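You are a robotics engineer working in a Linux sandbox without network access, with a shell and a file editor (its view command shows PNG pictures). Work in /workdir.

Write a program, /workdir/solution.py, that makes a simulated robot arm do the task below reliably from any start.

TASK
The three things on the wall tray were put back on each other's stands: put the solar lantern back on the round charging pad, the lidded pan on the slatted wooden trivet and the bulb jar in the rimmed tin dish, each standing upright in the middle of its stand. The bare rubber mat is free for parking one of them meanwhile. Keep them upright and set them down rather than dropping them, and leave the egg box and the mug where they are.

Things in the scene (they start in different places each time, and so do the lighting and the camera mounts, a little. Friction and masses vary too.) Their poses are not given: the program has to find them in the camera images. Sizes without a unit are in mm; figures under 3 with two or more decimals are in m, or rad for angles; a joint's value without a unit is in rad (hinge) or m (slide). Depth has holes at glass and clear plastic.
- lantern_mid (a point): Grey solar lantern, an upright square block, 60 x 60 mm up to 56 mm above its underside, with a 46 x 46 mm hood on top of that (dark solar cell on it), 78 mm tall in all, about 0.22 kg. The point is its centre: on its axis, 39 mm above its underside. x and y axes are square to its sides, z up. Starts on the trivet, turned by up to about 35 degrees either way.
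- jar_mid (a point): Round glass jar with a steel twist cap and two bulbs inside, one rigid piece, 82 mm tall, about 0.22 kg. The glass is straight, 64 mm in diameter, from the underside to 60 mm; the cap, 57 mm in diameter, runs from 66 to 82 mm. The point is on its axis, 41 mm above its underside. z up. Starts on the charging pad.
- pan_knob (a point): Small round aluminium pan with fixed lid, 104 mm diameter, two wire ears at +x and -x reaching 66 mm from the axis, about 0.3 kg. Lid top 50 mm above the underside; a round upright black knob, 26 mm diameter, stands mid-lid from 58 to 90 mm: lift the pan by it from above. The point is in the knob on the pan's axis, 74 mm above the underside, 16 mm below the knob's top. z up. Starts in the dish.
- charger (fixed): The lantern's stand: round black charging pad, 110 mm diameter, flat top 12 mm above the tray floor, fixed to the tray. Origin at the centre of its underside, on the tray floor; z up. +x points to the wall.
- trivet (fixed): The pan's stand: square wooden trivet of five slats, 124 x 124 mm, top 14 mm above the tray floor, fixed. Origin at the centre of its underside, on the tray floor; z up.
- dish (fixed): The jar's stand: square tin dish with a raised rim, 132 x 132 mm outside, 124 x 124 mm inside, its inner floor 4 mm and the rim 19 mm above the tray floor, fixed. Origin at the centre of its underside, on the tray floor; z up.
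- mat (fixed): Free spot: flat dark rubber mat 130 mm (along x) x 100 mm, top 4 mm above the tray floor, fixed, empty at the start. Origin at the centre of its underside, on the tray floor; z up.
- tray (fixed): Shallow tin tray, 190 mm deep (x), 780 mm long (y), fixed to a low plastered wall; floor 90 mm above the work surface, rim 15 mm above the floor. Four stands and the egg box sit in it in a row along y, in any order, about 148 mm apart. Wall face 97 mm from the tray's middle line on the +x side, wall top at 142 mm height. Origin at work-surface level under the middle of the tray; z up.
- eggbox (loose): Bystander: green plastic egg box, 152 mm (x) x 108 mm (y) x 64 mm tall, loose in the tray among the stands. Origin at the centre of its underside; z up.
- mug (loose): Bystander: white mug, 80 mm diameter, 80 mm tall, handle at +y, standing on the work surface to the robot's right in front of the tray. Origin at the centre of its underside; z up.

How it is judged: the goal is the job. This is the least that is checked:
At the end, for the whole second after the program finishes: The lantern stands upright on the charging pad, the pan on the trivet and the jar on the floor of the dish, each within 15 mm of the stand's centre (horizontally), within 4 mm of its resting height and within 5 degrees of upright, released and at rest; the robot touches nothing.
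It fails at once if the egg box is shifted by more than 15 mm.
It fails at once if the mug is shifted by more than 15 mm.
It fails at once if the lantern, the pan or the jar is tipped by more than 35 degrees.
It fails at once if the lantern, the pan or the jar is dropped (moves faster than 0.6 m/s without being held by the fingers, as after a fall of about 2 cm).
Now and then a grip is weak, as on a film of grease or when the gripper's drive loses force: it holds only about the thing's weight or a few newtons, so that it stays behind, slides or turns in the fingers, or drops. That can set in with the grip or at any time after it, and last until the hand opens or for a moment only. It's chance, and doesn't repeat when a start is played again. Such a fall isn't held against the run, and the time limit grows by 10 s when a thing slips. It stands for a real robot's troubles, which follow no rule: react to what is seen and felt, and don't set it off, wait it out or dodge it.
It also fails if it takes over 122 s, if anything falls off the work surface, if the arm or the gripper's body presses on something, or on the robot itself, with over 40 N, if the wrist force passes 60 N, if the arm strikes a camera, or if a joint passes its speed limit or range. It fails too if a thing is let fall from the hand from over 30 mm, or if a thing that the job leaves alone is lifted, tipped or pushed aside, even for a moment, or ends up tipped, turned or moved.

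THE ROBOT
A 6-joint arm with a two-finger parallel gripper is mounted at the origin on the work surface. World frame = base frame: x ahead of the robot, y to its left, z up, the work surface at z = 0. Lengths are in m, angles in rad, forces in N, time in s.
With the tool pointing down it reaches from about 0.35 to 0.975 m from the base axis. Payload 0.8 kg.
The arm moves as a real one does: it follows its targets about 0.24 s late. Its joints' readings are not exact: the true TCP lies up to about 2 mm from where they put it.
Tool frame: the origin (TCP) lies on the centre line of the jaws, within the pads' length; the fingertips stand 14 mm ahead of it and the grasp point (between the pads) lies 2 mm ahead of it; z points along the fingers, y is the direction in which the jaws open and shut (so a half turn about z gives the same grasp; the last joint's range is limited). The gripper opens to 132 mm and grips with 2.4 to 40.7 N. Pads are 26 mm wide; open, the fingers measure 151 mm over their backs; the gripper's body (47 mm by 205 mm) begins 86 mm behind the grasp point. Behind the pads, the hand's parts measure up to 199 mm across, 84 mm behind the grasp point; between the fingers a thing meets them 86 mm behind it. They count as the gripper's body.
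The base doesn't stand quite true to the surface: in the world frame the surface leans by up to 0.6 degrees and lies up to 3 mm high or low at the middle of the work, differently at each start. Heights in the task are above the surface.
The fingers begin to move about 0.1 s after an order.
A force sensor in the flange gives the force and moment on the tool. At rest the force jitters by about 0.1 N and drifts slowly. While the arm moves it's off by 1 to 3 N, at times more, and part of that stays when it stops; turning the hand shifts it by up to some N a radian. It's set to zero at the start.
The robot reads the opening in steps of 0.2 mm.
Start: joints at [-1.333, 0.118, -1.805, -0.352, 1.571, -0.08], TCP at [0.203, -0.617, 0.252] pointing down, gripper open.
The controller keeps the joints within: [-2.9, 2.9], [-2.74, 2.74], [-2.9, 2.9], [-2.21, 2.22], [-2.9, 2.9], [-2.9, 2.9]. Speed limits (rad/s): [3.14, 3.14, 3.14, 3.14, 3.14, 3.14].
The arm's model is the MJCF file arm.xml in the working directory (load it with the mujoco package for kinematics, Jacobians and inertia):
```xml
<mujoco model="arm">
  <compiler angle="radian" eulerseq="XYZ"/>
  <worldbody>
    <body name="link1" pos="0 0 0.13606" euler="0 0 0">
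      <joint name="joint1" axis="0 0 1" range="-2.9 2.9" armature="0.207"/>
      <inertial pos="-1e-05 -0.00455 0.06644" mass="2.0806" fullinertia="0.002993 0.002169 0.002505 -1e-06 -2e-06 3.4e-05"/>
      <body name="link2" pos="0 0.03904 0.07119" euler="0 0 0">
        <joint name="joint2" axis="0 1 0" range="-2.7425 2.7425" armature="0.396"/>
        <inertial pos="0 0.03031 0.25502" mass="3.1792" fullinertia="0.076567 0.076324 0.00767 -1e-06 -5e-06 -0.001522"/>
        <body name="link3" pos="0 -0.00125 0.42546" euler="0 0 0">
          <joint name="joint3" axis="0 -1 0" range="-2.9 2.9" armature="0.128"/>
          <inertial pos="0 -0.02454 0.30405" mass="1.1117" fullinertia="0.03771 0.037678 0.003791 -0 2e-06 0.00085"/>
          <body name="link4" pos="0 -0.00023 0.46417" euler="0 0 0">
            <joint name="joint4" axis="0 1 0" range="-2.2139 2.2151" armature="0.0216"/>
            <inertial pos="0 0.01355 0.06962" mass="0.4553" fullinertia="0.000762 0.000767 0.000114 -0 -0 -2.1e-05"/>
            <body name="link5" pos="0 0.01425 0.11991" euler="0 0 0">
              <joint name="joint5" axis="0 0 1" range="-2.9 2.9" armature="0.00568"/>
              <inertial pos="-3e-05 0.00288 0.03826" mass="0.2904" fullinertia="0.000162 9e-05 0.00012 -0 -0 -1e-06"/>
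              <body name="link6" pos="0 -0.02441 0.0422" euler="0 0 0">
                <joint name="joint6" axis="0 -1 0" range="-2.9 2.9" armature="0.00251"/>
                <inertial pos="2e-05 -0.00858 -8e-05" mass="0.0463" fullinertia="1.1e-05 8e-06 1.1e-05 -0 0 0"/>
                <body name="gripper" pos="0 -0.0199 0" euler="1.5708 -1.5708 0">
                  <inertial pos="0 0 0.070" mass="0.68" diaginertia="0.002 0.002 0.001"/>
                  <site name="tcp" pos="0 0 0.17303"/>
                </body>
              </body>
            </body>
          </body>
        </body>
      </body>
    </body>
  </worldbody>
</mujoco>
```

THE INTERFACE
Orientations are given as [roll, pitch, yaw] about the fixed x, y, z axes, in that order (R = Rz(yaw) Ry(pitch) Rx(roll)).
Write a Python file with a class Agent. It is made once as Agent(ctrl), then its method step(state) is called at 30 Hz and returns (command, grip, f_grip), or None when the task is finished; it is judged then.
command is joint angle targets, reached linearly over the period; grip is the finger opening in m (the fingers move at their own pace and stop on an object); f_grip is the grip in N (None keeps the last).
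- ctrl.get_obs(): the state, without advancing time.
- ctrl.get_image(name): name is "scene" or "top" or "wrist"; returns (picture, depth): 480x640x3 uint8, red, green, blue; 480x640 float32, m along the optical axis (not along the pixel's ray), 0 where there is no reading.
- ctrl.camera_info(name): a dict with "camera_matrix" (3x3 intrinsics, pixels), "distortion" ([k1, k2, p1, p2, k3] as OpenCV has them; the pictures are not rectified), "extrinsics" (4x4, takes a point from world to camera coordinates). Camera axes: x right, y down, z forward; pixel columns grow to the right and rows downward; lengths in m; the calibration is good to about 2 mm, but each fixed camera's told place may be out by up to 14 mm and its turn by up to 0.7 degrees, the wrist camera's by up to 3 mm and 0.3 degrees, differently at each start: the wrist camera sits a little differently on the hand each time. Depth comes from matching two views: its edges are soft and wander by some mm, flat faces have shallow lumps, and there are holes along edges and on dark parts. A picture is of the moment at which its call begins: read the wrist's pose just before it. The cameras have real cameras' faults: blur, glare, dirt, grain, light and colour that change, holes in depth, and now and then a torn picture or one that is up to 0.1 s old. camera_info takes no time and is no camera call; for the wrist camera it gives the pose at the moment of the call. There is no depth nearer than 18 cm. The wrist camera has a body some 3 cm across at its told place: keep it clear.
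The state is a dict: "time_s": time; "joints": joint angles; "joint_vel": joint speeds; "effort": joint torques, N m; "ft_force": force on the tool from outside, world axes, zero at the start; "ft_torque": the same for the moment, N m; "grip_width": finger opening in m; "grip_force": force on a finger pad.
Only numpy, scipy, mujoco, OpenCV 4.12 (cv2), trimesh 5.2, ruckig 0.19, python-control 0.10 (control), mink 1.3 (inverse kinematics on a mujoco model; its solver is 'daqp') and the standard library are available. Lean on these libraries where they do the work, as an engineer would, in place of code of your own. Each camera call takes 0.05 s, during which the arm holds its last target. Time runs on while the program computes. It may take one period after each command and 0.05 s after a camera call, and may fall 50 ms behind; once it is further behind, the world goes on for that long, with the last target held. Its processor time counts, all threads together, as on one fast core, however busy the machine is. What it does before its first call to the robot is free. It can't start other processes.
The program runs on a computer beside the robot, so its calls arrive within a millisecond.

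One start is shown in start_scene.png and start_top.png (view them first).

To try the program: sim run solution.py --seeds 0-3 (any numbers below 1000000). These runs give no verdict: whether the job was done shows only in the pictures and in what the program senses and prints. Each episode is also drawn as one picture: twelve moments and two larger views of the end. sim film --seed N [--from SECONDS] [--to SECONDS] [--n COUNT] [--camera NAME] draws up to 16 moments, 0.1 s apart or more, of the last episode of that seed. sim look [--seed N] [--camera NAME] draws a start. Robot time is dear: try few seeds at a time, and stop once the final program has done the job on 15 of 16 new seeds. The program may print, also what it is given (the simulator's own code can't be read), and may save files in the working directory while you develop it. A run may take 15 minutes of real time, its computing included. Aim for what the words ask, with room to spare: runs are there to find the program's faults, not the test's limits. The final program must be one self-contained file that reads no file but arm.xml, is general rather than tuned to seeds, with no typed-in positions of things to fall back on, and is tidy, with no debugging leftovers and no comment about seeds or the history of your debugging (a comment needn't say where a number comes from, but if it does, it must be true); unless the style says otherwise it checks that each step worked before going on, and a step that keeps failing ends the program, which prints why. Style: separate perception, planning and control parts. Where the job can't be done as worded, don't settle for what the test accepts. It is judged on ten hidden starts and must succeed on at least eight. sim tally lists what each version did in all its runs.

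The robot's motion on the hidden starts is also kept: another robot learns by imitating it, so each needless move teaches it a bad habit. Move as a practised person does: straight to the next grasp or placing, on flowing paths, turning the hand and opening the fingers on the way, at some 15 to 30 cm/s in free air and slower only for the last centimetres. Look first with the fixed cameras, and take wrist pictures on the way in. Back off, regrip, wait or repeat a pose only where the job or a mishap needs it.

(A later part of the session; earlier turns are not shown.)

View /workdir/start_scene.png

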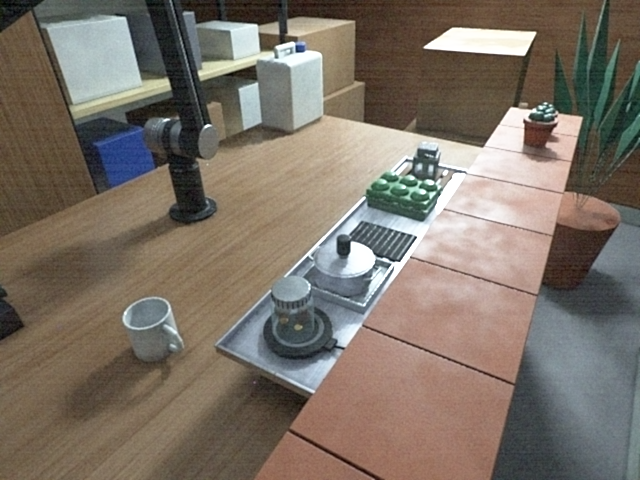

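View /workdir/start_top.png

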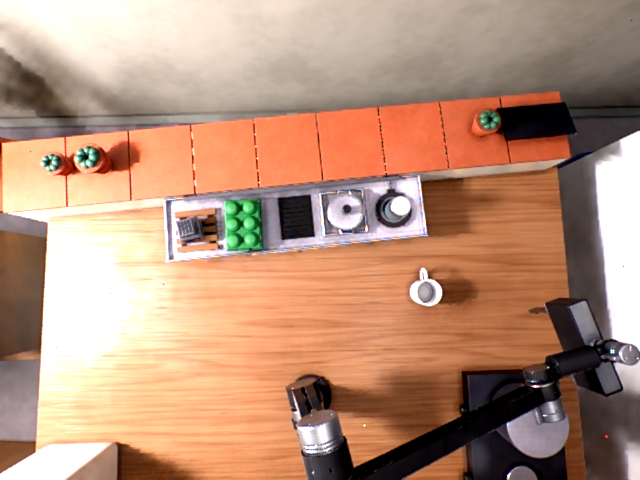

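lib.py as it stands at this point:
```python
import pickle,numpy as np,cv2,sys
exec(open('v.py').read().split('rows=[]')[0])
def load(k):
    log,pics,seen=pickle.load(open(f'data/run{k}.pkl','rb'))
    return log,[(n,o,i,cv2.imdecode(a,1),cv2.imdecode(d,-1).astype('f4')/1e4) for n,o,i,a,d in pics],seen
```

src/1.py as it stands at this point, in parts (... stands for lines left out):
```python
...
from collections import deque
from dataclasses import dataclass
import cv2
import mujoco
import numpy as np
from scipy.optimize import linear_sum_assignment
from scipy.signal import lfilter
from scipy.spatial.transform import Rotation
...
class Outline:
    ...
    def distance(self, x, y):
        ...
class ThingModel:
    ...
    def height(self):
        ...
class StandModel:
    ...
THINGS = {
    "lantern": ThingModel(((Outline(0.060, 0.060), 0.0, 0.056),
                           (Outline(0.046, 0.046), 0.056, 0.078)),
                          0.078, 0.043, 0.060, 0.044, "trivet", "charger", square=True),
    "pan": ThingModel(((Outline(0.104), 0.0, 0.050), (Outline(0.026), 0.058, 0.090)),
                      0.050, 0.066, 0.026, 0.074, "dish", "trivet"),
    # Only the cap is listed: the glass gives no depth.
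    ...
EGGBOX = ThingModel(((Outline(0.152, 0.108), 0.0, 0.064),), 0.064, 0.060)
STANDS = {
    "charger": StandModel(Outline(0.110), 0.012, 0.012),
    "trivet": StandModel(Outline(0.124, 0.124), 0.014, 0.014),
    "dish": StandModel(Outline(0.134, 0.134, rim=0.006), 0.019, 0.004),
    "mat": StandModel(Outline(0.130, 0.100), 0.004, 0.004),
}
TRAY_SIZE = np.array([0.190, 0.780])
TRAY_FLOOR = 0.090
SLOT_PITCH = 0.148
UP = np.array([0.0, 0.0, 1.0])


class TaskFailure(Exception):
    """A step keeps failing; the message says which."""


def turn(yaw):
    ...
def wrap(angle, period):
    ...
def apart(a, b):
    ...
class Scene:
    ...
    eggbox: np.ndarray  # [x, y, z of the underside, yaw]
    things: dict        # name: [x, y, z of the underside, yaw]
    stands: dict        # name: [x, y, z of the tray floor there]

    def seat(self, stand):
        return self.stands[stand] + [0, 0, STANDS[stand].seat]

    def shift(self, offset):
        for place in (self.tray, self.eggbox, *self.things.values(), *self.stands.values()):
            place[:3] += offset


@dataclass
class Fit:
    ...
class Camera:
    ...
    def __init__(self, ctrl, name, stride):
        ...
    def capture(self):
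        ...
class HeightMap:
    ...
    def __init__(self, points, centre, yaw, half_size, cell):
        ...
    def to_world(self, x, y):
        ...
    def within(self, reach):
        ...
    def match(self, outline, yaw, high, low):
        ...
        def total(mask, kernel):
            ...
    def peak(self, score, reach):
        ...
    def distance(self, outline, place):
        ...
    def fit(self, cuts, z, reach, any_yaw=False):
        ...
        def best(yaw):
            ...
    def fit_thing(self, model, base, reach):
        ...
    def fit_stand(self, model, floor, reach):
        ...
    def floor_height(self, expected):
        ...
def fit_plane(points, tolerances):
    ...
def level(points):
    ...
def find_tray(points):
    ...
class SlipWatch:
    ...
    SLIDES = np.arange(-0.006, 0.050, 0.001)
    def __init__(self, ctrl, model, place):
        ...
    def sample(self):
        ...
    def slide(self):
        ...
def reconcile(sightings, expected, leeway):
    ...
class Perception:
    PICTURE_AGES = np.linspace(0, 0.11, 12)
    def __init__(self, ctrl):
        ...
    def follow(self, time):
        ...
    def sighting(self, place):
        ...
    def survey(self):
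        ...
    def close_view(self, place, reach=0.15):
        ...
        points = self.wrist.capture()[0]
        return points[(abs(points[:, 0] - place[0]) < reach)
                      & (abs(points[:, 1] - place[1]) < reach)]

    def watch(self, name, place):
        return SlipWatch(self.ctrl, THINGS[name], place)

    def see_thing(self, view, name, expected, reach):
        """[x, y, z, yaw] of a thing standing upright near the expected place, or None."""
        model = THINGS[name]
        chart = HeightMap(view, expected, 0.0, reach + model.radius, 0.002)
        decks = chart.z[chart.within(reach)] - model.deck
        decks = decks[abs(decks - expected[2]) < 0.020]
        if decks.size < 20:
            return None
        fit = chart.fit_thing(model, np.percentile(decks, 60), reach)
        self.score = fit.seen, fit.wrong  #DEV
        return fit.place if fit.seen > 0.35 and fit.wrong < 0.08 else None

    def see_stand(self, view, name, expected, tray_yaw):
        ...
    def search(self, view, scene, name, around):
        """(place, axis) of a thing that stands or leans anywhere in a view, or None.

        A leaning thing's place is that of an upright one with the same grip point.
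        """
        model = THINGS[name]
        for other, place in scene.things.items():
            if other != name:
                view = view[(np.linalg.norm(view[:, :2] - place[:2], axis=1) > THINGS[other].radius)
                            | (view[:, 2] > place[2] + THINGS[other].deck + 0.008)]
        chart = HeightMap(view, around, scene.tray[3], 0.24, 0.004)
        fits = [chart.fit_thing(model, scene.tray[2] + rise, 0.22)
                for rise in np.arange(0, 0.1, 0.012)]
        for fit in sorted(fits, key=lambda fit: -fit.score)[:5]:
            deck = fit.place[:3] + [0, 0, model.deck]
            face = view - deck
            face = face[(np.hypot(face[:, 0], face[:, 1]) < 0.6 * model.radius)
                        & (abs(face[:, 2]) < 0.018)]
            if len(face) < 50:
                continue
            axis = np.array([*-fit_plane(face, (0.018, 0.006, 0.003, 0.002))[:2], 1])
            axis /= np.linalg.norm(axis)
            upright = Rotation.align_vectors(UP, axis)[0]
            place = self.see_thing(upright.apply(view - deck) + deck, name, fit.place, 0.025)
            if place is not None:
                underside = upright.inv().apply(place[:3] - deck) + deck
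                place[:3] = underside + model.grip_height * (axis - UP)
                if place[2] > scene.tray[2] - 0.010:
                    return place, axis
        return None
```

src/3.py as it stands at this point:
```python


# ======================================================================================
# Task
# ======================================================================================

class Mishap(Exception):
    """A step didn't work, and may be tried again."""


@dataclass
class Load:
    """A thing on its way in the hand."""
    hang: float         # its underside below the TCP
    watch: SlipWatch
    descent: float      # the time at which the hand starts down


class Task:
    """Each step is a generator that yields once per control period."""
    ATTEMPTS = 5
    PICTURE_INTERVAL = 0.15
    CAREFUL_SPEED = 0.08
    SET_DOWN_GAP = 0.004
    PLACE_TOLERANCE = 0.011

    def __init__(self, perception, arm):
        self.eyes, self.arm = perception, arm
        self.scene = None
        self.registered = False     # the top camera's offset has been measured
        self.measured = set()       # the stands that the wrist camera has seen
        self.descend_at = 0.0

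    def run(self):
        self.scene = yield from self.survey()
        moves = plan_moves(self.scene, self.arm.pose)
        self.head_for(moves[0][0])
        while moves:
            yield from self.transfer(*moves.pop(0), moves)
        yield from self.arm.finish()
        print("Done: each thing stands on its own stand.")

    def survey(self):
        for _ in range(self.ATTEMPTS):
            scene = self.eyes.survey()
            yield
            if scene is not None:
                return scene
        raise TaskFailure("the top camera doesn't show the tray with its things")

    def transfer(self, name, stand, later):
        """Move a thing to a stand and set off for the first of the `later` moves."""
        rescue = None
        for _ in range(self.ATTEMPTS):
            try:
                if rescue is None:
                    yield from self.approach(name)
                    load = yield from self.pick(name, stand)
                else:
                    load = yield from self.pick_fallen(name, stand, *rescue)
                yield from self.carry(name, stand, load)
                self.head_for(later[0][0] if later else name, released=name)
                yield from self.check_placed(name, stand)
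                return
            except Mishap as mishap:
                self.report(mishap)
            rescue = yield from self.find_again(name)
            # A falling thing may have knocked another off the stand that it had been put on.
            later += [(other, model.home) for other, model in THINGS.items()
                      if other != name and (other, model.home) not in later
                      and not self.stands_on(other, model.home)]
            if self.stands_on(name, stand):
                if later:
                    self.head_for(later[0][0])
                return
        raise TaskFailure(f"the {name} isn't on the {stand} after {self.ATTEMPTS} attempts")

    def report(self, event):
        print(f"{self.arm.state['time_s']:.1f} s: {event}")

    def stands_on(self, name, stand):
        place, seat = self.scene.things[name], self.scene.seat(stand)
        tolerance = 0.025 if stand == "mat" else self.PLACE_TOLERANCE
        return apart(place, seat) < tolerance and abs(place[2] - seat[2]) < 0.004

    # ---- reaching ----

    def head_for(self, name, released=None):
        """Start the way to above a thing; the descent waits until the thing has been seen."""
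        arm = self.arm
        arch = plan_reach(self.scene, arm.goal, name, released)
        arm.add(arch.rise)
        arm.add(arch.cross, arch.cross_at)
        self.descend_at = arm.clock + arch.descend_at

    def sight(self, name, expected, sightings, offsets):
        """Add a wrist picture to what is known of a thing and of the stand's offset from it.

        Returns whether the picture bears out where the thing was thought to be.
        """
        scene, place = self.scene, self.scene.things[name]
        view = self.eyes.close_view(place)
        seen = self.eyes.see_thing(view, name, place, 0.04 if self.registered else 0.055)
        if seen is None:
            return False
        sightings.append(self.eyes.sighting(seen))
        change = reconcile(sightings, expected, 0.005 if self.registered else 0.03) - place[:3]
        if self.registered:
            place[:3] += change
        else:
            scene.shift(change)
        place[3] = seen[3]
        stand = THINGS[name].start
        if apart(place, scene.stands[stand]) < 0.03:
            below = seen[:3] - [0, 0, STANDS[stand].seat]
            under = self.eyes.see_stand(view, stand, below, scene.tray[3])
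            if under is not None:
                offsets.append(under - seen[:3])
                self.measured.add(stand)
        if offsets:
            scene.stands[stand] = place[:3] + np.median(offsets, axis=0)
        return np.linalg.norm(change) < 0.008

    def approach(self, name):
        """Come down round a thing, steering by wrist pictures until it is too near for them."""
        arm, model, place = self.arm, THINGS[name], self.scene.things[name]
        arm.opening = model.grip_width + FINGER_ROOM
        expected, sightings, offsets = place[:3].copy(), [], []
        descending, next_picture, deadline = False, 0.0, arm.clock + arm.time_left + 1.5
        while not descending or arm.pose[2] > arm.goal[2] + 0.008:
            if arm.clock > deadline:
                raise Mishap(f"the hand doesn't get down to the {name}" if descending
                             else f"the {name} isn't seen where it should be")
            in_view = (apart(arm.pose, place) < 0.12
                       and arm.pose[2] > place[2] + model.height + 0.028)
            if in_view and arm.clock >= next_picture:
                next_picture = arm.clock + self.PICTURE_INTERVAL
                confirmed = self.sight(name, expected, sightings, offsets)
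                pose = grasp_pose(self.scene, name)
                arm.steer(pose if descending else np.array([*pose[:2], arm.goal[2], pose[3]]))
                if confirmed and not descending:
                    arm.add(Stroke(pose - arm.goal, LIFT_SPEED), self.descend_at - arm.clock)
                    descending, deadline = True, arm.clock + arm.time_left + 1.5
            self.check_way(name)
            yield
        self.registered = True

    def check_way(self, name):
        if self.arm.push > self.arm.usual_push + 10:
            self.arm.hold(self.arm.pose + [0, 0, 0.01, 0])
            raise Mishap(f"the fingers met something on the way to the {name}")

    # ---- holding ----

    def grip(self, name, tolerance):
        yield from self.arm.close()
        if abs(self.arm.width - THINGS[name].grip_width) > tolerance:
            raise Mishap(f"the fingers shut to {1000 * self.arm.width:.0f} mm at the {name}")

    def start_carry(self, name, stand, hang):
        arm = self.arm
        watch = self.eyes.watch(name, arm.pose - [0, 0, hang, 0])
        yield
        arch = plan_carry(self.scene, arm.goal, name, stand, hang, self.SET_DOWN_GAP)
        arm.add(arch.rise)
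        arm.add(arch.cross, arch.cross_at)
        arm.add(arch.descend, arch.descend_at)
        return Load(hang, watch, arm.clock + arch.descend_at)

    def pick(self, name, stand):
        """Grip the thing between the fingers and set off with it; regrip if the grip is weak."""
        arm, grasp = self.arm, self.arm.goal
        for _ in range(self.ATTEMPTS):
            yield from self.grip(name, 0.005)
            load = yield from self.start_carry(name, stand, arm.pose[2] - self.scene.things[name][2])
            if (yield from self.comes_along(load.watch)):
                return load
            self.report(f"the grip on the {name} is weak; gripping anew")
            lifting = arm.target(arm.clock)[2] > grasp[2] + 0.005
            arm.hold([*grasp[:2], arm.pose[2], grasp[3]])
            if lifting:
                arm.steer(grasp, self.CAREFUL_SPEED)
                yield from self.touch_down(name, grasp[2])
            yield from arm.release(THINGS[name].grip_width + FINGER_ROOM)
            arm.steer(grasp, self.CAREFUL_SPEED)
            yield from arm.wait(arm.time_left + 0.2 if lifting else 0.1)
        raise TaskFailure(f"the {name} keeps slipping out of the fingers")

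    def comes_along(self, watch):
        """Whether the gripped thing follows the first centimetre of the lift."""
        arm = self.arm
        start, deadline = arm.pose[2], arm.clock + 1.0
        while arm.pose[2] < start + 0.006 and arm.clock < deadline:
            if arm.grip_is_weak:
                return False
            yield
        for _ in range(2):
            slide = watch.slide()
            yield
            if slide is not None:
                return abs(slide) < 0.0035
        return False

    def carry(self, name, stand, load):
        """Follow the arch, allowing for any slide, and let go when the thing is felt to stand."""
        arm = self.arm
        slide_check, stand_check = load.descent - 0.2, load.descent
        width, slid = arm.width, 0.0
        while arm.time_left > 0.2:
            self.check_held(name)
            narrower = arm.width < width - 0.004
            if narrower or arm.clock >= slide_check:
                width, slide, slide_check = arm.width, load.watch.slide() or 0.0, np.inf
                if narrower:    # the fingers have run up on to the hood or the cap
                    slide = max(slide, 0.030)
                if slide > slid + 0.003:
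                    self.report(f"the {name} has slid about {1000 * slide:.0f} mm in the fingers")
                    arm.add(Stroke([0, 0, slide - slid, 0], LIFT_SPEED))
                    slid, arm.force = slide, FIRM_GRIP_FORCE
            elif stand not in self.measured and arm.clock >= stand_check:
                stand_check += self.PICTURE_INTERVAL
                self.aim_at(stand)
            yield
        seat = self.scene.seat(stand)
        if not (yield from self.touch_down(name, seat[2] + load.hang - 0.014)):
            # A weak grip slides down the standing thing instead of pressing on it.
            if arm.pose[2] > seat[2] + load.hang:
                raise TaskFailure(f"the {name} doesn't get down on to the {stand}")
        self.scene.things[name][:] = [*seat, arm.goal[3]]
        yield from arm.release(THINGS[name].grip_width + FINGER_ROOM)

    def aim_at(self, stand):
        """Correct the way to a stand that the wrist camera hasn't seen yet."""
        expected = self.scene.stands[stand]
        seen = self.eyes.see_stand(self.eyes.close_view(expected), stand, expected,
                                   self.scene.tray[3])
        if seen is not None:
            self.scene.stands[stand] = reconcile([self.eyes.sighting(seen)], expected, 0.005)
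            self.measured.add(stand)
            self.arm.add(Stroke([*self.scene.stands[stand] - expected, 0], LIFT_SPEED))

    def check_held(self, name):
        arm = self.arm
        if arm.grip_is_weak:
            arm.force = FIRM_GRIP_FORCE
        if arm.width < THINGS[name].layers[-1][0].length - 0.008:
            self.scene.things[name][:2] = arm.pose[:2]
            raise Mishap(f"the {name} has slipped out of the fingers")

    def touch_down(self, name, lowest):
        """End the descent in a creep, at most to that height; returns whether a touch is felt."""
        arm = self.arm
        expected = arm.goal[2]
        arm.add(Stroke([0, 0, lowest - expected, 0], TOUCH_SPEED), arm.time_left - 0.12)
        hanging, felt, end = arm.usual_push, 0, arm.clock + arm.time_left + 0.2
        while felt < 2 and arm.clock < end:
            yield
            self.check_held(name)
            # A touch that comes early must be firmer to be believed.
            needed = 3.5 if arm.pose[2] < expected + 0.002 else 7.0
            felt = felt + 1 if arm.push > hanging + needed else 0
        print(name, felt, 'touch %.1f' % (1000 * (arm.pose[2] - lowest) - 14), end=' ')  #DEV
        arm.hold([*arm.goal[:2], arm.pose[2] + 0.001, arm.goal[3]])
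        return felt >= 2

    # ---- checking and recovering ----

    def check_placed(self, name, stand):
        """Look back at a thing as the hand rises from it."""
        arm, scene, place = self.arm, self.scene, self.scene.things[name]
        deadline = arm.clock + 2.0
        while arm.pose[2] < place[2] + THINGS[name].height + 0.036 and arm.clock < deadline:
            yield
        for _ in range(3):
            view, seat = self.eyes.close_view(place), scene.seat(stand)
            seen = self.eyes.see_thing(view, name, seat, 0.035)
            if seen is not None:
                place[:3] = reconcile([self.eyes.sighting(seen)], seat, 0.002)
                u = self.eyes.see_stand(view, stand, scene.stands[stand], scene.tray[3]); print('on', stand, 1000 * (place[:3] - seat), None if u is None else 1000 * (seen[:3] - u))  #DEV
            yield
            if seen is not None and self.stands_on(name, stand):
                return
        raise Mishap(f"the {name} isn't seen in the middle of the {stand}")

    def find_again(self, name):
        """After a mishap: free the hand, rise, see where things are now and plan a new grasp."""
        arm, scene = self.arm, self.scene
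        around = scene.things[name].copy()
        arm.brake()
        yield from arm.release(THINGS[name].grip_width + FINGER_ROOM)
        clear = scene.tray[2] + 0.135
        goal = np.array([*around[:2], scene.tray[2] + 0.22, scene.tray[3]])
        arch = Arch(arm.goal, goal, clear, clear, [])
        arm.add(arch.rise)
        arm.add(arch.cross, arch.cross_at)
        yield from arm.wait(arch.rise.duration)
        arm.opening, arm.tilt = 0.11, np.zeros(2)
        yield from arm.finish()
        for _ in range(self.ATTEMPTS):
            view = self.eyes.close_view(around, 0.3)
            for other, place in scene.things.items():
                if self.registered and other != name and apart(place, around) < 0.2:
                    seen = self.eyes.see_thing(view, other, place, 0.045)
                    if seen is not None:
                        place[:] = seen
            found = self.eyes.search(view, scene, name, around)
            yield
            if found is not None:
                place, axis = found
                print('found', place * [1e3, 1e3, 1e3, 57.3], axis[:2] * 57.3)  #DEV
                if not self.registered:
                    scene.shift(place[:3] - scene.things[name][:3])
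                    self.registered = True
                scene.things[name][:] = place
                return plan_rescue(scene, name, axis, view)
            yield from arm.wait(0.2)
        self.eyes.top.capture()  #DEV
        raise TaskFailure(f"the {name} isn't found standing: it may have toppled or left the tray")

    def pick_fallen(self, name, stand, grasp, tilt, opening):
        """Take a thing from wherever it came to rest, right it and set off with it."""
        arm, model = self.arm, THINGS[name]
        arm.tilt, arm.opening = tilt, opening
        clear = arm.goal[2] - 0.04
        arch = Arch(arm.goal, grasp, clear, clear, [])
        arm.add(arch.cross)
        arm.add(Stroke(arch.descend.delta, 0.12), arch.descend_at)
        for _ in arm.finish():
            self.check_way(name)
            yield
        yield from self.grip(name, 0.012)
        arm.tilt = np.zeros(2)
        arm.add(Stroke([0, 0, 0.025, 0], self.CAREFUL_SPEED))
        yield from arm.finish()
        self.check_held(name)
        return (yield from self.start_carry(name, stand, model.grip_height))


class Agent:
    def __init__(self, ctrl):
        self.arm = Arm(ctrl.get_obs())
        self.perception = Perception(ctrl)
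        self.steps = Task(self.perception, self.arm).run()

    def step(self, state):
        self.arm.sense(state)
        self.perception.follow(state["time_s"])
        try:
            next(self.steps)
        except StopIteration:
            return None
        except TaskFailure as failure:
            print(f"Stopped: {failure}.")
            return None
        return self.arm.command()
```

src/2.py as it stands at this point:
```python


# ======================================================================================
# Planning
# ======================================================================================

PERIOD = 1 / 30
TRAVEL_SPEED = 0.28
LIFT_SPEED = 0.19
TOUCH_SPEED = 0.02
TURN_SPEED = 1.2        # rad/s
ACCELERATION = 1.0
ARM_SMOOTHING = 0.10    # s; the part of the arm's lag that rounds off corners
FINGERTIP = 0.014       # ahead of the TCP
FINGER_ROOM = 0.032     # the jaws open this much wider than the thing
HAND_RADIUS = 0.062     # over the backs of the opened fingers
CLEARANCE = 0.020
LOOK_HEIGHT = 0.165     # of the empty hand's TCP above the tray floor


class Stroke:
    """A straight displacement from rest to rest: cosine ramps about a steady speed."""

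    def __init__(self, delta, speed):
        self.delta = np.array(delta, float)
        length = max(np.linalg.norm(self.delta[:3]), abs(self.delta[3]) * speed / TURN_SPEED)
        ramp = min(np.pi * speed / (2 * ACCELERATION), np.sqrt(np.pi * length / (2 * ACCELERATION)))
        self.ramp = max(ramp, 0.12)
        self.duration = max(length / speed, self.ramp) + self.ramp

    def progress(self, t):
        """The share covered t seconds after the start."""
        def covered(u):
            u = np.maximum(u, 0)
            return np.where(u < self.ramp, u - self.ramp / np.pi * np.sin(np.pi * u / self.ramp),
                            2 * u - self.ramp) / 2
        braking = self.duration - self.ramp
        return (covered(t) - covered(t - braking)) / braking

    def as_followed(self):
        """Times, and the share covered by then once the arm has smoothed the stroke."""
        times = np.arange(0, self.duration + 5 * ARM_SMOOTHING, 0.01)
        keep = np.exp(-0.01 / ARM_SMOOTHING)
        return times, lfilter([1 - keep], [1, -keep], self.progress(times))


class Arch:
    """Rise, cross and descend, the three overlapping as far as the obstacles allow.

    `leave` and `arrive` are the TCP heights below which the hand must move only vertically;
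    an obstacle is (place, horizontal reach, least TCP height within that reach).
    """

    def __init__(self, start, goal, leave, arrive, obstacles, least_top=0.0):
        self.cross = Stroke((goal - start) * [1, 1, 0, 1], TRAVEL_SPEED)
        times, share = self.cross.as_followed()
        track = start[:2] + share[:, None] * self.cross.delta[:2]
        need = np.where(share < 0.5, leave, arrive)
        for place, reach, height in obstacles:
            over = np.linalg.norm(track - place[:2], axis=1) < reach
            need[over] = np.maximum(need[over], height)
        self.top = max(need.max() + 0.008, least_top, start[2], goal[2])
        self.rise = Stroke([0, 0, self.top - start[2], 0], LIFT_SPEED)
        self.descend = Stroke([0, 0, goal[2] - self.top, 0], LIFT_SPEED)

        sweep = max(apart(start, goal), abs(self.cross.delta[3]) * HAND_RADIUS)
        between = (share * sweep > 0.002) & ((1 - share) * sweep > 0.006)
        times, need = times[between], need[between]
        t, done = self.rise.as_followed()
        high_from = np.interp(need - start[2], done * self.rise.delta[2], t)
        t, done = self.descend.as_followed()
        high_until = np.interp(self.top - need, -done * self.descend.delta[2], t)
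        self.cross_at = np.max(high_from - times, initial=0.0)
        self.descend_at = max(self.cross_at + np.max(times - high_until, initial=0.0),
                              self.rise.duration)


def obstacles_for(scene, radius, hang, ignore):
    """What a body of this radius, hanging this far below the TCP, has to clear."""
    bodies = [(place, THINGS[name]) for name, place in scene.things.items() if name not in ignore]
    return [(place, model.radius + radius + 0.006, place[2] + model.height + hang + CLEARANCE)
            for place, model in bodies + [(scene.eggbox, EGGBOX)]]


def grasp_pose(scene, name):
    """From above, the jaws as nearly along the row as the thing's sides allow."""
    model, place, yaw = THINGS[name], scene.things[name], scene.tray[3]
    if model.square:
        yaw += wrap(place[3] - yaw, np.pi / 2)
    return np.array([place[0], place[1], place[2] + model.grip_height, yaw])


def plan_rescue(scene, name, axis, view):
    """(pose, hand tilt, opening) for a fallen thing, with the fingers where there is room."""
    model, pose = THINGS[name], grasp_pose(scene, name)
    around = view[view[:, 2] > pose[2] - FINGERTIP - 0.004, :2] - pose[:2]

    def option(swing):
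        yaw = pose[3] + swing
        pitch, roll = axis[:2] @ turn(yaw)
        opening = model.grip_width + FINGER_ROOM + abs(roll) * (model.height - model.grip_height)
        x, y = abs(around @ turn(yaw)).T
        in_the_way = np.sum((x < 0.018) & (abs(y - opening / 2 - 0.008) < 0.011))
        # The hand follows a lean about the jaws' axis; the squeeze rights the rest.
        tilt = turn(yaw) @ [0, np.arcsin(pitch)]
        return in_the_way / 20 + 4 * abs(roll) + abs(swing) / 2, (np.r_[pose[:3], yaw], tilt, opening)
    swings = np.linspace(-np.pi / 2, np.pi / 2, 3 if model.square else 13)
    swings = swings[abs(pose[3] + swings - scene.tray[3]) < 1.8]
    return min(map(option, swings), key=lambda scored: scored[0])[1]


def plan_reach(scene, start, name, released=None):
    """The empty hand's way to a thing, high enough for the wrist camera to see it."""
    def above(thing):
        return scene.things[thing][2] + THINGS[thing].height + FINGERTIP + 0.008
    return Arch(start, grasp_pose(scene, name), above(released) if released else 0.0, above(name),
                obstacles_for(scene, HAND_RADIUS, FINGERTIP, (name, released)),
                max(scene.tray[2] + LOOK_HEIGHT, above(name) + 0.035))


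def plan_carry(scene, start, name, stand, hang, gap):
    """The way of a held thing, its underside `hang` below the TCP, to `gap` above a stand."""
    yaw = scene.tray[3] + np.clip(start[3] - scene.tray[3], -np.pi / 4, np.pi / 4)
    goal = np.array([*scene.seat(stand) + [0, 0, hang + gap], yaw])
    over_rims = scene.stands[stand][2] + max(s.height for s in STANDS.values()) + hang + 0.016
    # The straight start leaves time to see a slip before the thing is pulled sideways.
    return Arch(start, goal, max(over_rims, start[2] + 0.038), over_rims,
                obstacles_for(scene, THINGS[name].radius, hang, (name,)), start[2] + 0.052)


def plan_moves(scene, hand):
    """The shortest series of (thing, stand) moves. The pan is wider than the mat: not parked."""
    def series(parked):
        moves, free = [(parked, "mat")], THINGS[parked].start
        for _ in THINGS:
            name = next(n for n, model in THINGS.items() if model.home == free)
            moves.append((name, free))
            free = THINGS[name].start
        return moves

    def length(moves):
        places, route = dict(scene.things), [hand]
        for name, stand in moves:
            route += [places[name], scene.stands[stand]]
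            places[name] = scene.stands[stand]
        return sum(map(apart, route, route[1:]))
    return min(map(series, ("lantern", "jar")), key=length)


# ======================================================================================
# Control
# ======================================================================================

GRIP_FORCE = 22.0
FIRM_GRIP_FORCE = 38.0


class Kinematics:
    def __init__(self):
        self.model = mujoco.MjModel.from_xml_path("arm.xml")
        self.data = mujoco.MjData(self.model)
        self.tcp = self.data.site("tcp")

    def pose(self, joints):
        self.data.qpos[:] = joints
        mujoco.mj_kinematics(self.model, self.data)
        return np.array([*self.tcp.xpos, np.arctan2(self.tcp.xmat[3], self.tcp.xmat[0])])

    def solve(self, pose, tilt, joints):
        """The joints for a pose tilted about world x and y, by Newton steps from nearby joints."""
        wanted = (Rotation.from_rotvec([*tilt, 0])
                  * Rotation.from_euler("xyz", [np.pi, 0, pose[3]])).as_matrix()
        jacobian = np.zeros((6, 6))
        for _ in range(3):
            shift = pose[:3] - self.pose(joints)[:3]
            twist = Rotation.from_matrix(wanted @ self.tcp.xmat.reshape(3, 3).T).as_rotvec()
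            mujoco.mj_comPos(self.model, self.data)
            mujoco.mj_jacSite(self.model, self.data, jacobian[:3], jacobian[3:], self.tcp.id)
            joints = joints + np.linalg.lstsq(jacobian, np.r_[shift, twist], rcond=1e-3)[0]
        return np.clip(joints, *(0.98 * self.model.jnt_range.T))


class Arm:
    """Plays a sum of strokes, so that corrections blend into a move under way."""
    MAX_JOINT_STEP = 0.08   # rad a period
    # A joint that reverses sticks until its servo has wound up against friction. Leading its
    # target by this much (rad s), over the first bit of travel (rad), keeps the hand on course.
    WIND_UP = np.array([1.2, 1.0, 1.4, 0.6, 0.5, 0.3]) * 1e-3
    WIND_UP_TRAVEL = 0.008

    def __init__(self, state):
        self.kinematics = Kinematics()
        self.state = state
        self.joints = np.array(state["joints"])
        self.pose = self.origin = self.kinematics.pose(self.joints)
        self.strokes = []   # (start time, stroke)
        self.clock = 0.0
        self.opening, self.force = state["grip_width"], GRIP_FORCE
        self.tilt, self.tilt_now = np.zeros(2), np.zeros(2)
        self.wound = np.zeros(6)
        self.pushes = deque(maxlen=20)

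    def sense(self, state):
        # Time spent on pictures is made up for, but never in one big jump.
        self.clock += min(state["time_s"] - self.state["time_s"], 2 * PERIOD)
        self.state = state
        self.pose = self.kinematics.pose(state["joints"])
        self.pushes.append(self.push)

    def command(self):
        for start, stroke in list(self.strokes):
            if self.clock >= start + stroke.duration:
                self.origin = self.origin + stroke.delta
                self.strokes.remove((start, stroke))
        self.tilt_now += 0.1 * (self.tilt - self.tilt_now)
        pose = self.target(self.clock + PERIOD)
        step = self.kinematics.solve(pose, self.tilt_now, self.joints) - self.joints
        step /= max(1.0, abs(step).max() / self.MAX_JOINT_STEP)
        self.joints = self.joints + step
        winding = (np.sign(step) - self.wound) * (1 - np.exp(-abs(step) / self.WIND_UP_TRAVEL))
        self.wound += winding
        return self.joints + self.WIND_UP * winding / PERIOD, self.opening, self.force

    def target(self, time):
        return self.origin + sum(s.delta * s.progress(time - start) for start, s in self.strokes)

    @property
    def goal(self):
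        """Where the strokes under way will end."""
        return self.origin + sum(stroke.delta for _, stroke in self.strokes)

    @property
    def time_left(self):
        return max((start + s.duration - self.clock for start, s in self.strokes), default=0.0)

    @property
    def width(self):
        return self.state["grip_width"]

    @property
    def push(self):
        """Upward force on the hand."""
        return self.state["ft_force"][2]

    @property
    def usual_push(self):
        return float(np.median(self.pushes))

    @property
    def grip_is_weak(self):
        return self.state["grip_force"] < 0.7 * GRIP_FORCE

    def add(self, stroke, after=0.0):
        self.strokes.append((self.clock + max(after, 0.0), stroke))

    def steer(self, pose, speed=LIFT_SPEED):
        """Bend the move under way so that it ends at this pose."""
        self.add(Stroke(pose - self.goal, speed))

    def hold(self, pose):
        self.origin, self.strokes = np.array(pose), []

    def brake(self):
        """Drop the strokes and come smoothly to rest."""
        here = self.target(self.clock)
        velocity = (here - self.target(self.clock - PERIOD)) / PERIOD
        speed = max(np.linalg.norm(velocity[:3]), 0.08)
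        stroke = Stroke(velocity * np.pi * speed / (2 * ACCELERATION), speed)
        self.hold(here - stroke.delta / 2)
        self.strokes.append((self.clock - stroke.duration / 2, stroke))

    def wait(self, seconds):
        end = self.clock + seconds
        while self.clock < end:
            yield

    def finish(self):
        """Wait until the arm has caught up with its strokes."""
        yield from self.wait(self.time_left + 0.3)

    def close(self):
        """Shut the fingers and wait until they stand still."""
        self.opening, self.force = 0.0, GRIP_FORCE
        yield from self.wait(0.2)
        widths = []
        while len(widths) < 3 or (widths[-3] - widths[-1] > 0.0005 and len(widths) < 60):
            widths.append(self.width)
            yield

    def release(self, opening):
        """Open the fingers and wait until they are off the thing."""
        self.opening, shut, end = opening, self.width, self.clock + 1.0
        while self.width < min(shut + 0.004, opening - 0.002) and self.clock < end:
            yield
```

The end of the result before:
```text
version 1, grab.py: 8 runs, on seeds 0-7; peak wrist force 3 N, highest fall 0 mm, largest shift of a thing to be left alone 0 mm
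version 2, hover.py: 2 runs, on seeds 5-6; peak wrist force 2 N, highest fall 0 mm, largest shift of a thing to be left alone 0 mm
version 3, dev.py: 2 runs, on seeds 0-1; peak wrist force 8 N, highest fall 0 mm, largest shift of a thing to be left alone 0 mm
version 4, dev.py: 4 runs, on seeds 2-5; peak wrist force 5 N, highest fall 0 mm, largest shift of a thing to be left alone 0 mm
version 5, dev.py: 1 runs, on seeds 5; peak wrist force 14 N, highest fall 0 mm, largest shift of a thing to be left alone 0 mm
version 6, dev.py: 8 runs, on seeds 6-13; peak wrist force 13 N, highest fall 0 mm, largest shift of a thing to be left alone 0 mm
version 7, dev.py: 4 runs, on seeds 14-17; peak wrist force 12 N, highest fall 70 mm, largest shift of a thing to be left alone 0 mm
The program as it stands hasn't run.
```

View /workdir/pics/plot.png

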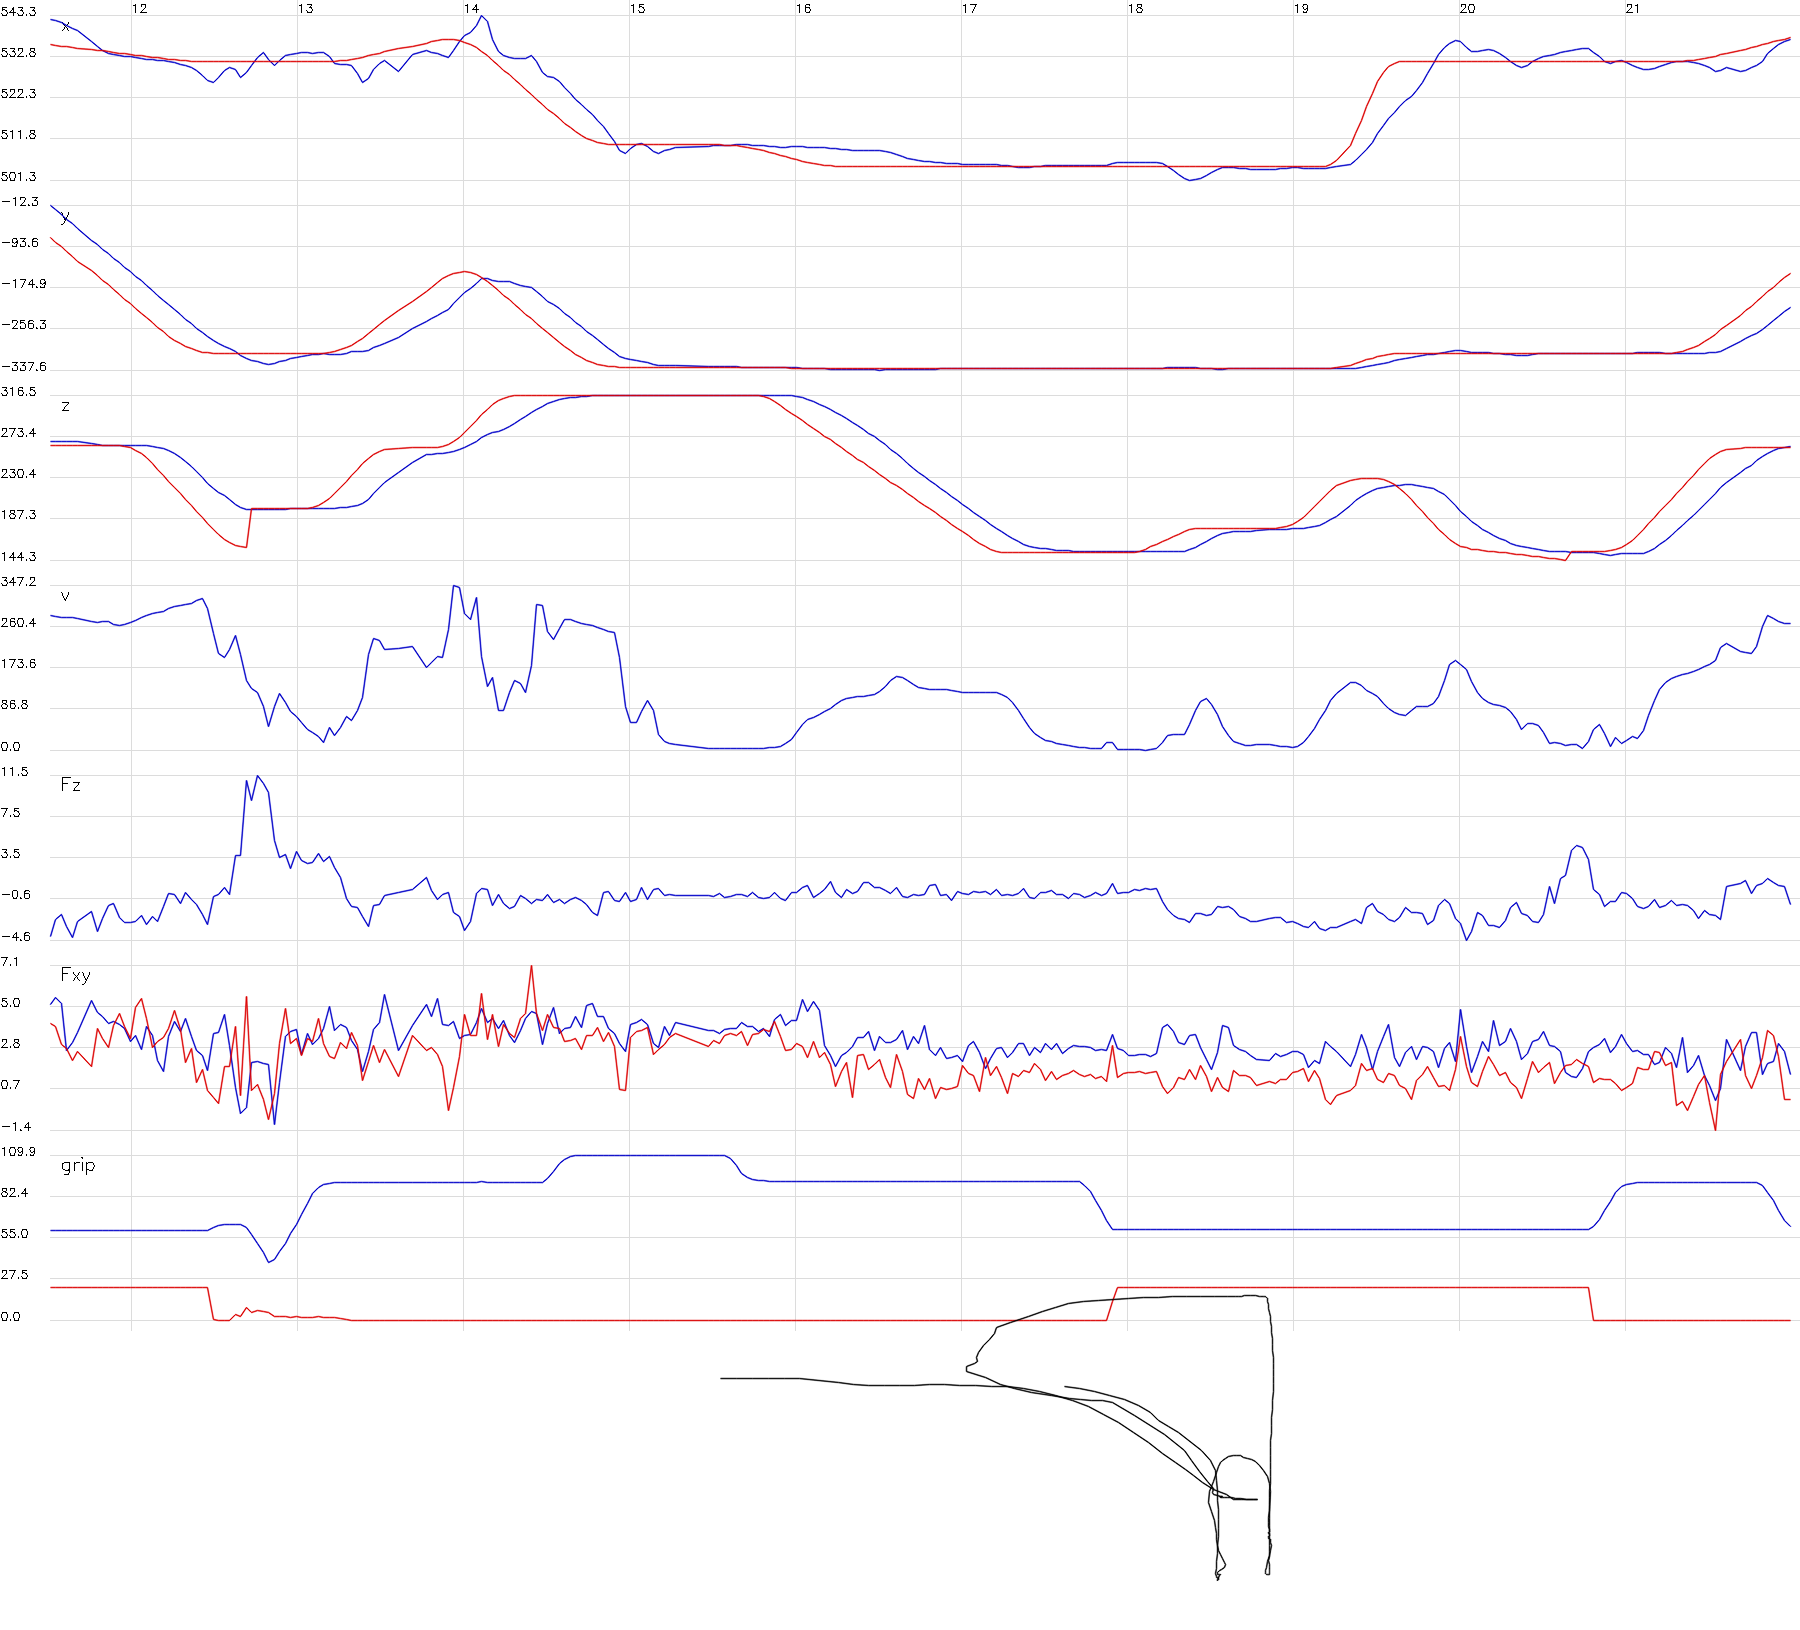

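```bash
cd /workdir; python - <<'E'
def rep(s,a,b):
    assert s.count(a)==1,(s.count(a),a); return s.replace(a,b)
s=open('src/1.py').read()
s=rep(s,"def see_thing(self, view, name, expected, reach):","def see_thing(self, view, name, expected, reach, most_wrong=0.10):")
s=rep(s,"fit.wrong < 0.08","fit.wrong < most_wrong")
s=rep(s,"self.see_thing(upright.apply(view - deck) + deck, name, fit.place, 0.025)","self.see_thing(upright.apply(view - deck) + deck, name, fit.place, 0.025, 0.16)")
a=s.index("        for other, place in scene.things.items():");b=s.index("        chart = HeightMap(view, around")
s=s[:a]+'''        # The wall, the egg box and the other things are taken out of the view.
        along = turn(scene.tray[3])
        known = (((view[:, :2] - scene.tray[:2]) @ along[:, 0] > TRAY_SIZE[0] / 2 - 0.008)
                 & (view[:, 2] < scene.tray[2] + WALL_HEIGHT + 0.008))
        for place, body in scene.bodies(ignore=(name,)):
            if body is EGGBOX:
                within = body.layers[0][0].distance(*((view[:, :2] - place[:2]) @ along).T) < 0
            else:
                within = np.linalg.norm(view[:, :2] - place[:2], axis=1) < body.radius
            known |= within & (view[:, 2] < place[2] + body.deck + 0.006)
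        view = view[~known]
'''+s[b:]
s=rep(s,"SLOT_PITCH = 0.148\n","WALL_HEIGHT = 0.052     # above the tray floor\nSLOT_PITCH = 0.148\n")
s=rep(s,"    def shift(self",'''    def bodies(self, ignore):
        """(place, model) of everything loose in the tray."""
        return [(self.eggbox, EGGBOX)] + [(place, THINGS[name]) for name, place
                                          in self.things.items() if name not in ignore]

    def shift(self''')
open('src/1.py','w').write(s)

s=open('src/2.py').read()
s=rep(s,"    bodies = [(place, THINGS[name]) for name, place in scene.things.items() if name not in ignore]\n","")
s=rep(s,"bodies + [(scene.eggbox, EGGBOX)]","scene.bodies(ignore)")
a=s.index("    def brake(");b=s.index("    def wait(")
s=s[:a]+'''    def recoil(self):
        """Stop as soon as the arm can, and draw back upwards."""
        ahead = self.target(self.clock) - self.pose
        self.hold(self.pose + 0.4 * ahead * [1, 1, ahead[2] > 0, 1])
        self.add(Stroke([0, 0, 0.025, 0], LIFT_SPEED))

'''+s[b:]
s=rep(s,"    def add(self",'''    @property
    def grip_is_empty(self):
        return self.state["grip_force"] < 0.5 or self.width < 0.010

    def add(self''')
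open('src/2.py','w').write(s)

s=open('src/3.py').read()
s=rep(s,"@dataclass\nclass Load:",'''class Slip(Mishap):
    """The pads have lost the part of the thing that they held."""


@dataclass
class Load:''')
s=rep(s,"    watch: SlipWatch\n","    width: float        # between the pads\n    watch: SlipWatch\n")
s=rep(s,"Load(hang, watch,","Load(hang, arm.width, watch,")
a=s.index("    def carry(");b=s.index("    def aim_at")
s=s[:a]+'''    def deliver(self, name, stand, load):
        """Carry a thing to a stand; go on after a slip if the fingers catch its hood or cap."""
        arm = self.arm
        try:
            yield from self.carry(name, stand, load)
        except Slip:
            arm.recoil()
            yield from arm.wait(0.35)
            if arm.grip_is_empty:
                raise
            self.report(f"the {name} slipped and was caught higher up")
            load = yield from self.start_carry(name, stand, THINGS[name].height + 0.005)
            yield from self.carry(name, stand, load)

    def carry(self, name, stand, load):
        """Follow the arch, allowing for any slide, and let go once the thing stands."""
        arm, model = self.arm, THINGS[name]
        slide_check, stand_check = load.descent - 0.2, load.descent
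        while arm.time_left > 0.2:
            self.check_held(name, load)
            if arm.clock >= slide_check:
                slide, slide_check = load.watch.slide(), np.inf
                if slide is not None and slide > 0.003:
                    self.report(f"the {name} has slid {1000 * slide:.0f} mm in the fingers")
                    arm.add(Stroke([0, 0, slide, 0], LIFT_SPEED))
                    arm.force = FIRM_GRIP_FORCE
            elif stand not in self.measured and arm.clock >= stand_check:
                stand_check = arm.clock + self.PICTURE_INTERVAL
                self.aim_at(stand)
            yield
        seat = self.scene.seat(stand)
        standing = seat[2] + model.grip_height
        felt = yield from self.touch_down(standing - 0.014, lambda: self.check_held(name, load))
        # Weak fingers slide down a standing thing without pressing on it.
        if not felt and arm.pose[2] > standing:
            raise TaskFailure(f"the {name} doesn't get down on to the {stand}")
        self.scene.things[name][:] = [*seat, arm.goal[3]]
        yield from arm.release(model.grip_width + FINGER_ROOM)

'''+s[b:]
a=s.index("    def check_held");b=s.index('''        """End the descent''')
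s=s[:a]+'''    def check_held(self, name, load):
        arm = self.arm
        if arm.grip_is_weak:
            arm.force = FIRM_GRIP_FORCE
        if arm.grip_is_empty or arm.width < load.width - 0.005:
            self.scene.things[name][:2] = arm.pose[:2]
            raise Slip(f"the {name} has slipped out of the fingers")

    def touch_down(self, lowest, check=None):
'''+s[b:]
s=rep(s,'''            self.check_held(name)
            # A touch''','''            if check:
                check()
            # A touch''')
s=rep(s,"self.touch_down(name, grasp[2])","self.touch_down(grasp[2])")
s=rep(s,'''        self.check_held(name)
        return (yield''','''        if arm.grip_is_empty:
            raise Mishap(f"the {name} stayed behind")
        return (yield''')
s=rep(s,"                yield from self.carry(name, stand, load)\n                self.head_for","                yield from self.deliver(name, stand, load)\n                self.head_for")
s=rep(s,"            self.arm.hold(self.arm.pose + [0, 0, 0.01, 0])\n","")
s=rep(s,'''        arm.brake()
        yield from arm.release(THINGS[name].grip_width + FINGER_ROOM)
''','''        if not arm.grip_is_empty:
            arm.hold(arm.pose)
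            yield from arm.release(max(arm.width, THINGS[name].grip_width) + 0.015)
        arm.recoil()
''')
open('src/3.py','w').write(s)
E
cat > t2.py <<'E'
from lib import *
exec(open('src/1.py').read()+open('src/2.py').read())
class Fake:
    def camera_info(s,n): return s.d[n][0]
    def get_image(s,n): return s.d[n][1:]
for k,name in zip(sys.argv[1::2],sys.argv[2::2]):
    log,pics,seen=load(k);F=Fake();F.d={'top':pics[0][2:],'wrist':pics[-2][2:]};P=Perception(F);s=P.survey()
    f=[x for x in seen if x[1] in THINGS and x[3] is not None][2];s.shift(f[3][:3]-s.things[f[1]][:3])
    for p in pics[-4:-1]:
        F.d['wrist']=p[2:];ar=log[-1][1];v=P.close_view(ar,.3);P.score=None;r=P.search(v,s,name,ar);print(k,r,P.score,r and (s.things[name].__setitem__(slice(None),r[0]) or plan_rescue(s,name,r[1],v)))
E
python t2.py 14 lantern 15 jar
```

```text
14 (array([ 0.6197, -0.0586,  0.1002, -0.1703]), array([ 0.2034, -0.1142,  0.9724])) (np.float64(0.9067170762444865), np.float64(0.004)) (array([ 0.6197, -0.0586,  0.1442, -0.1703]), array([0.0376, 0.2184]), np.float64(0.09465440427122886))
14 (array([ 0.6195, -0.0584,  0.1003, -0.1594]), array([ 0.2085, -0.1133,  0.9714])) (np.float64(0.9112085323562128), np.float64(0.0068670502725620836)) (array([ 0.6195, -0.0584,  0.1443, -0.1594]), array([0.0358, 0.2229]), np.float64(0.0946781461933338))
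14 (array([ 0.6195, -0.0584,  0.1002, -0.1618]), array([ 0.2022, -0.1158,  0.9725])) (np.float64(0.9048021017089016), np.float64(0.005547360009834655)) (array([ 0.6195, -0.0584,  0.1442, -0.1618]), array([0.0354, 0.2171]), np.float64(0.09478013466941909))
15 None (np.float64(0.2954898911353033), np.float64(0.05)) None
15 None (np.float64(0.29264475743348983), np.float64(0.03608247422680412)) None
15 None (np.float64(0.28771384136858474), np.float64(0.04145077720207254)) None
```

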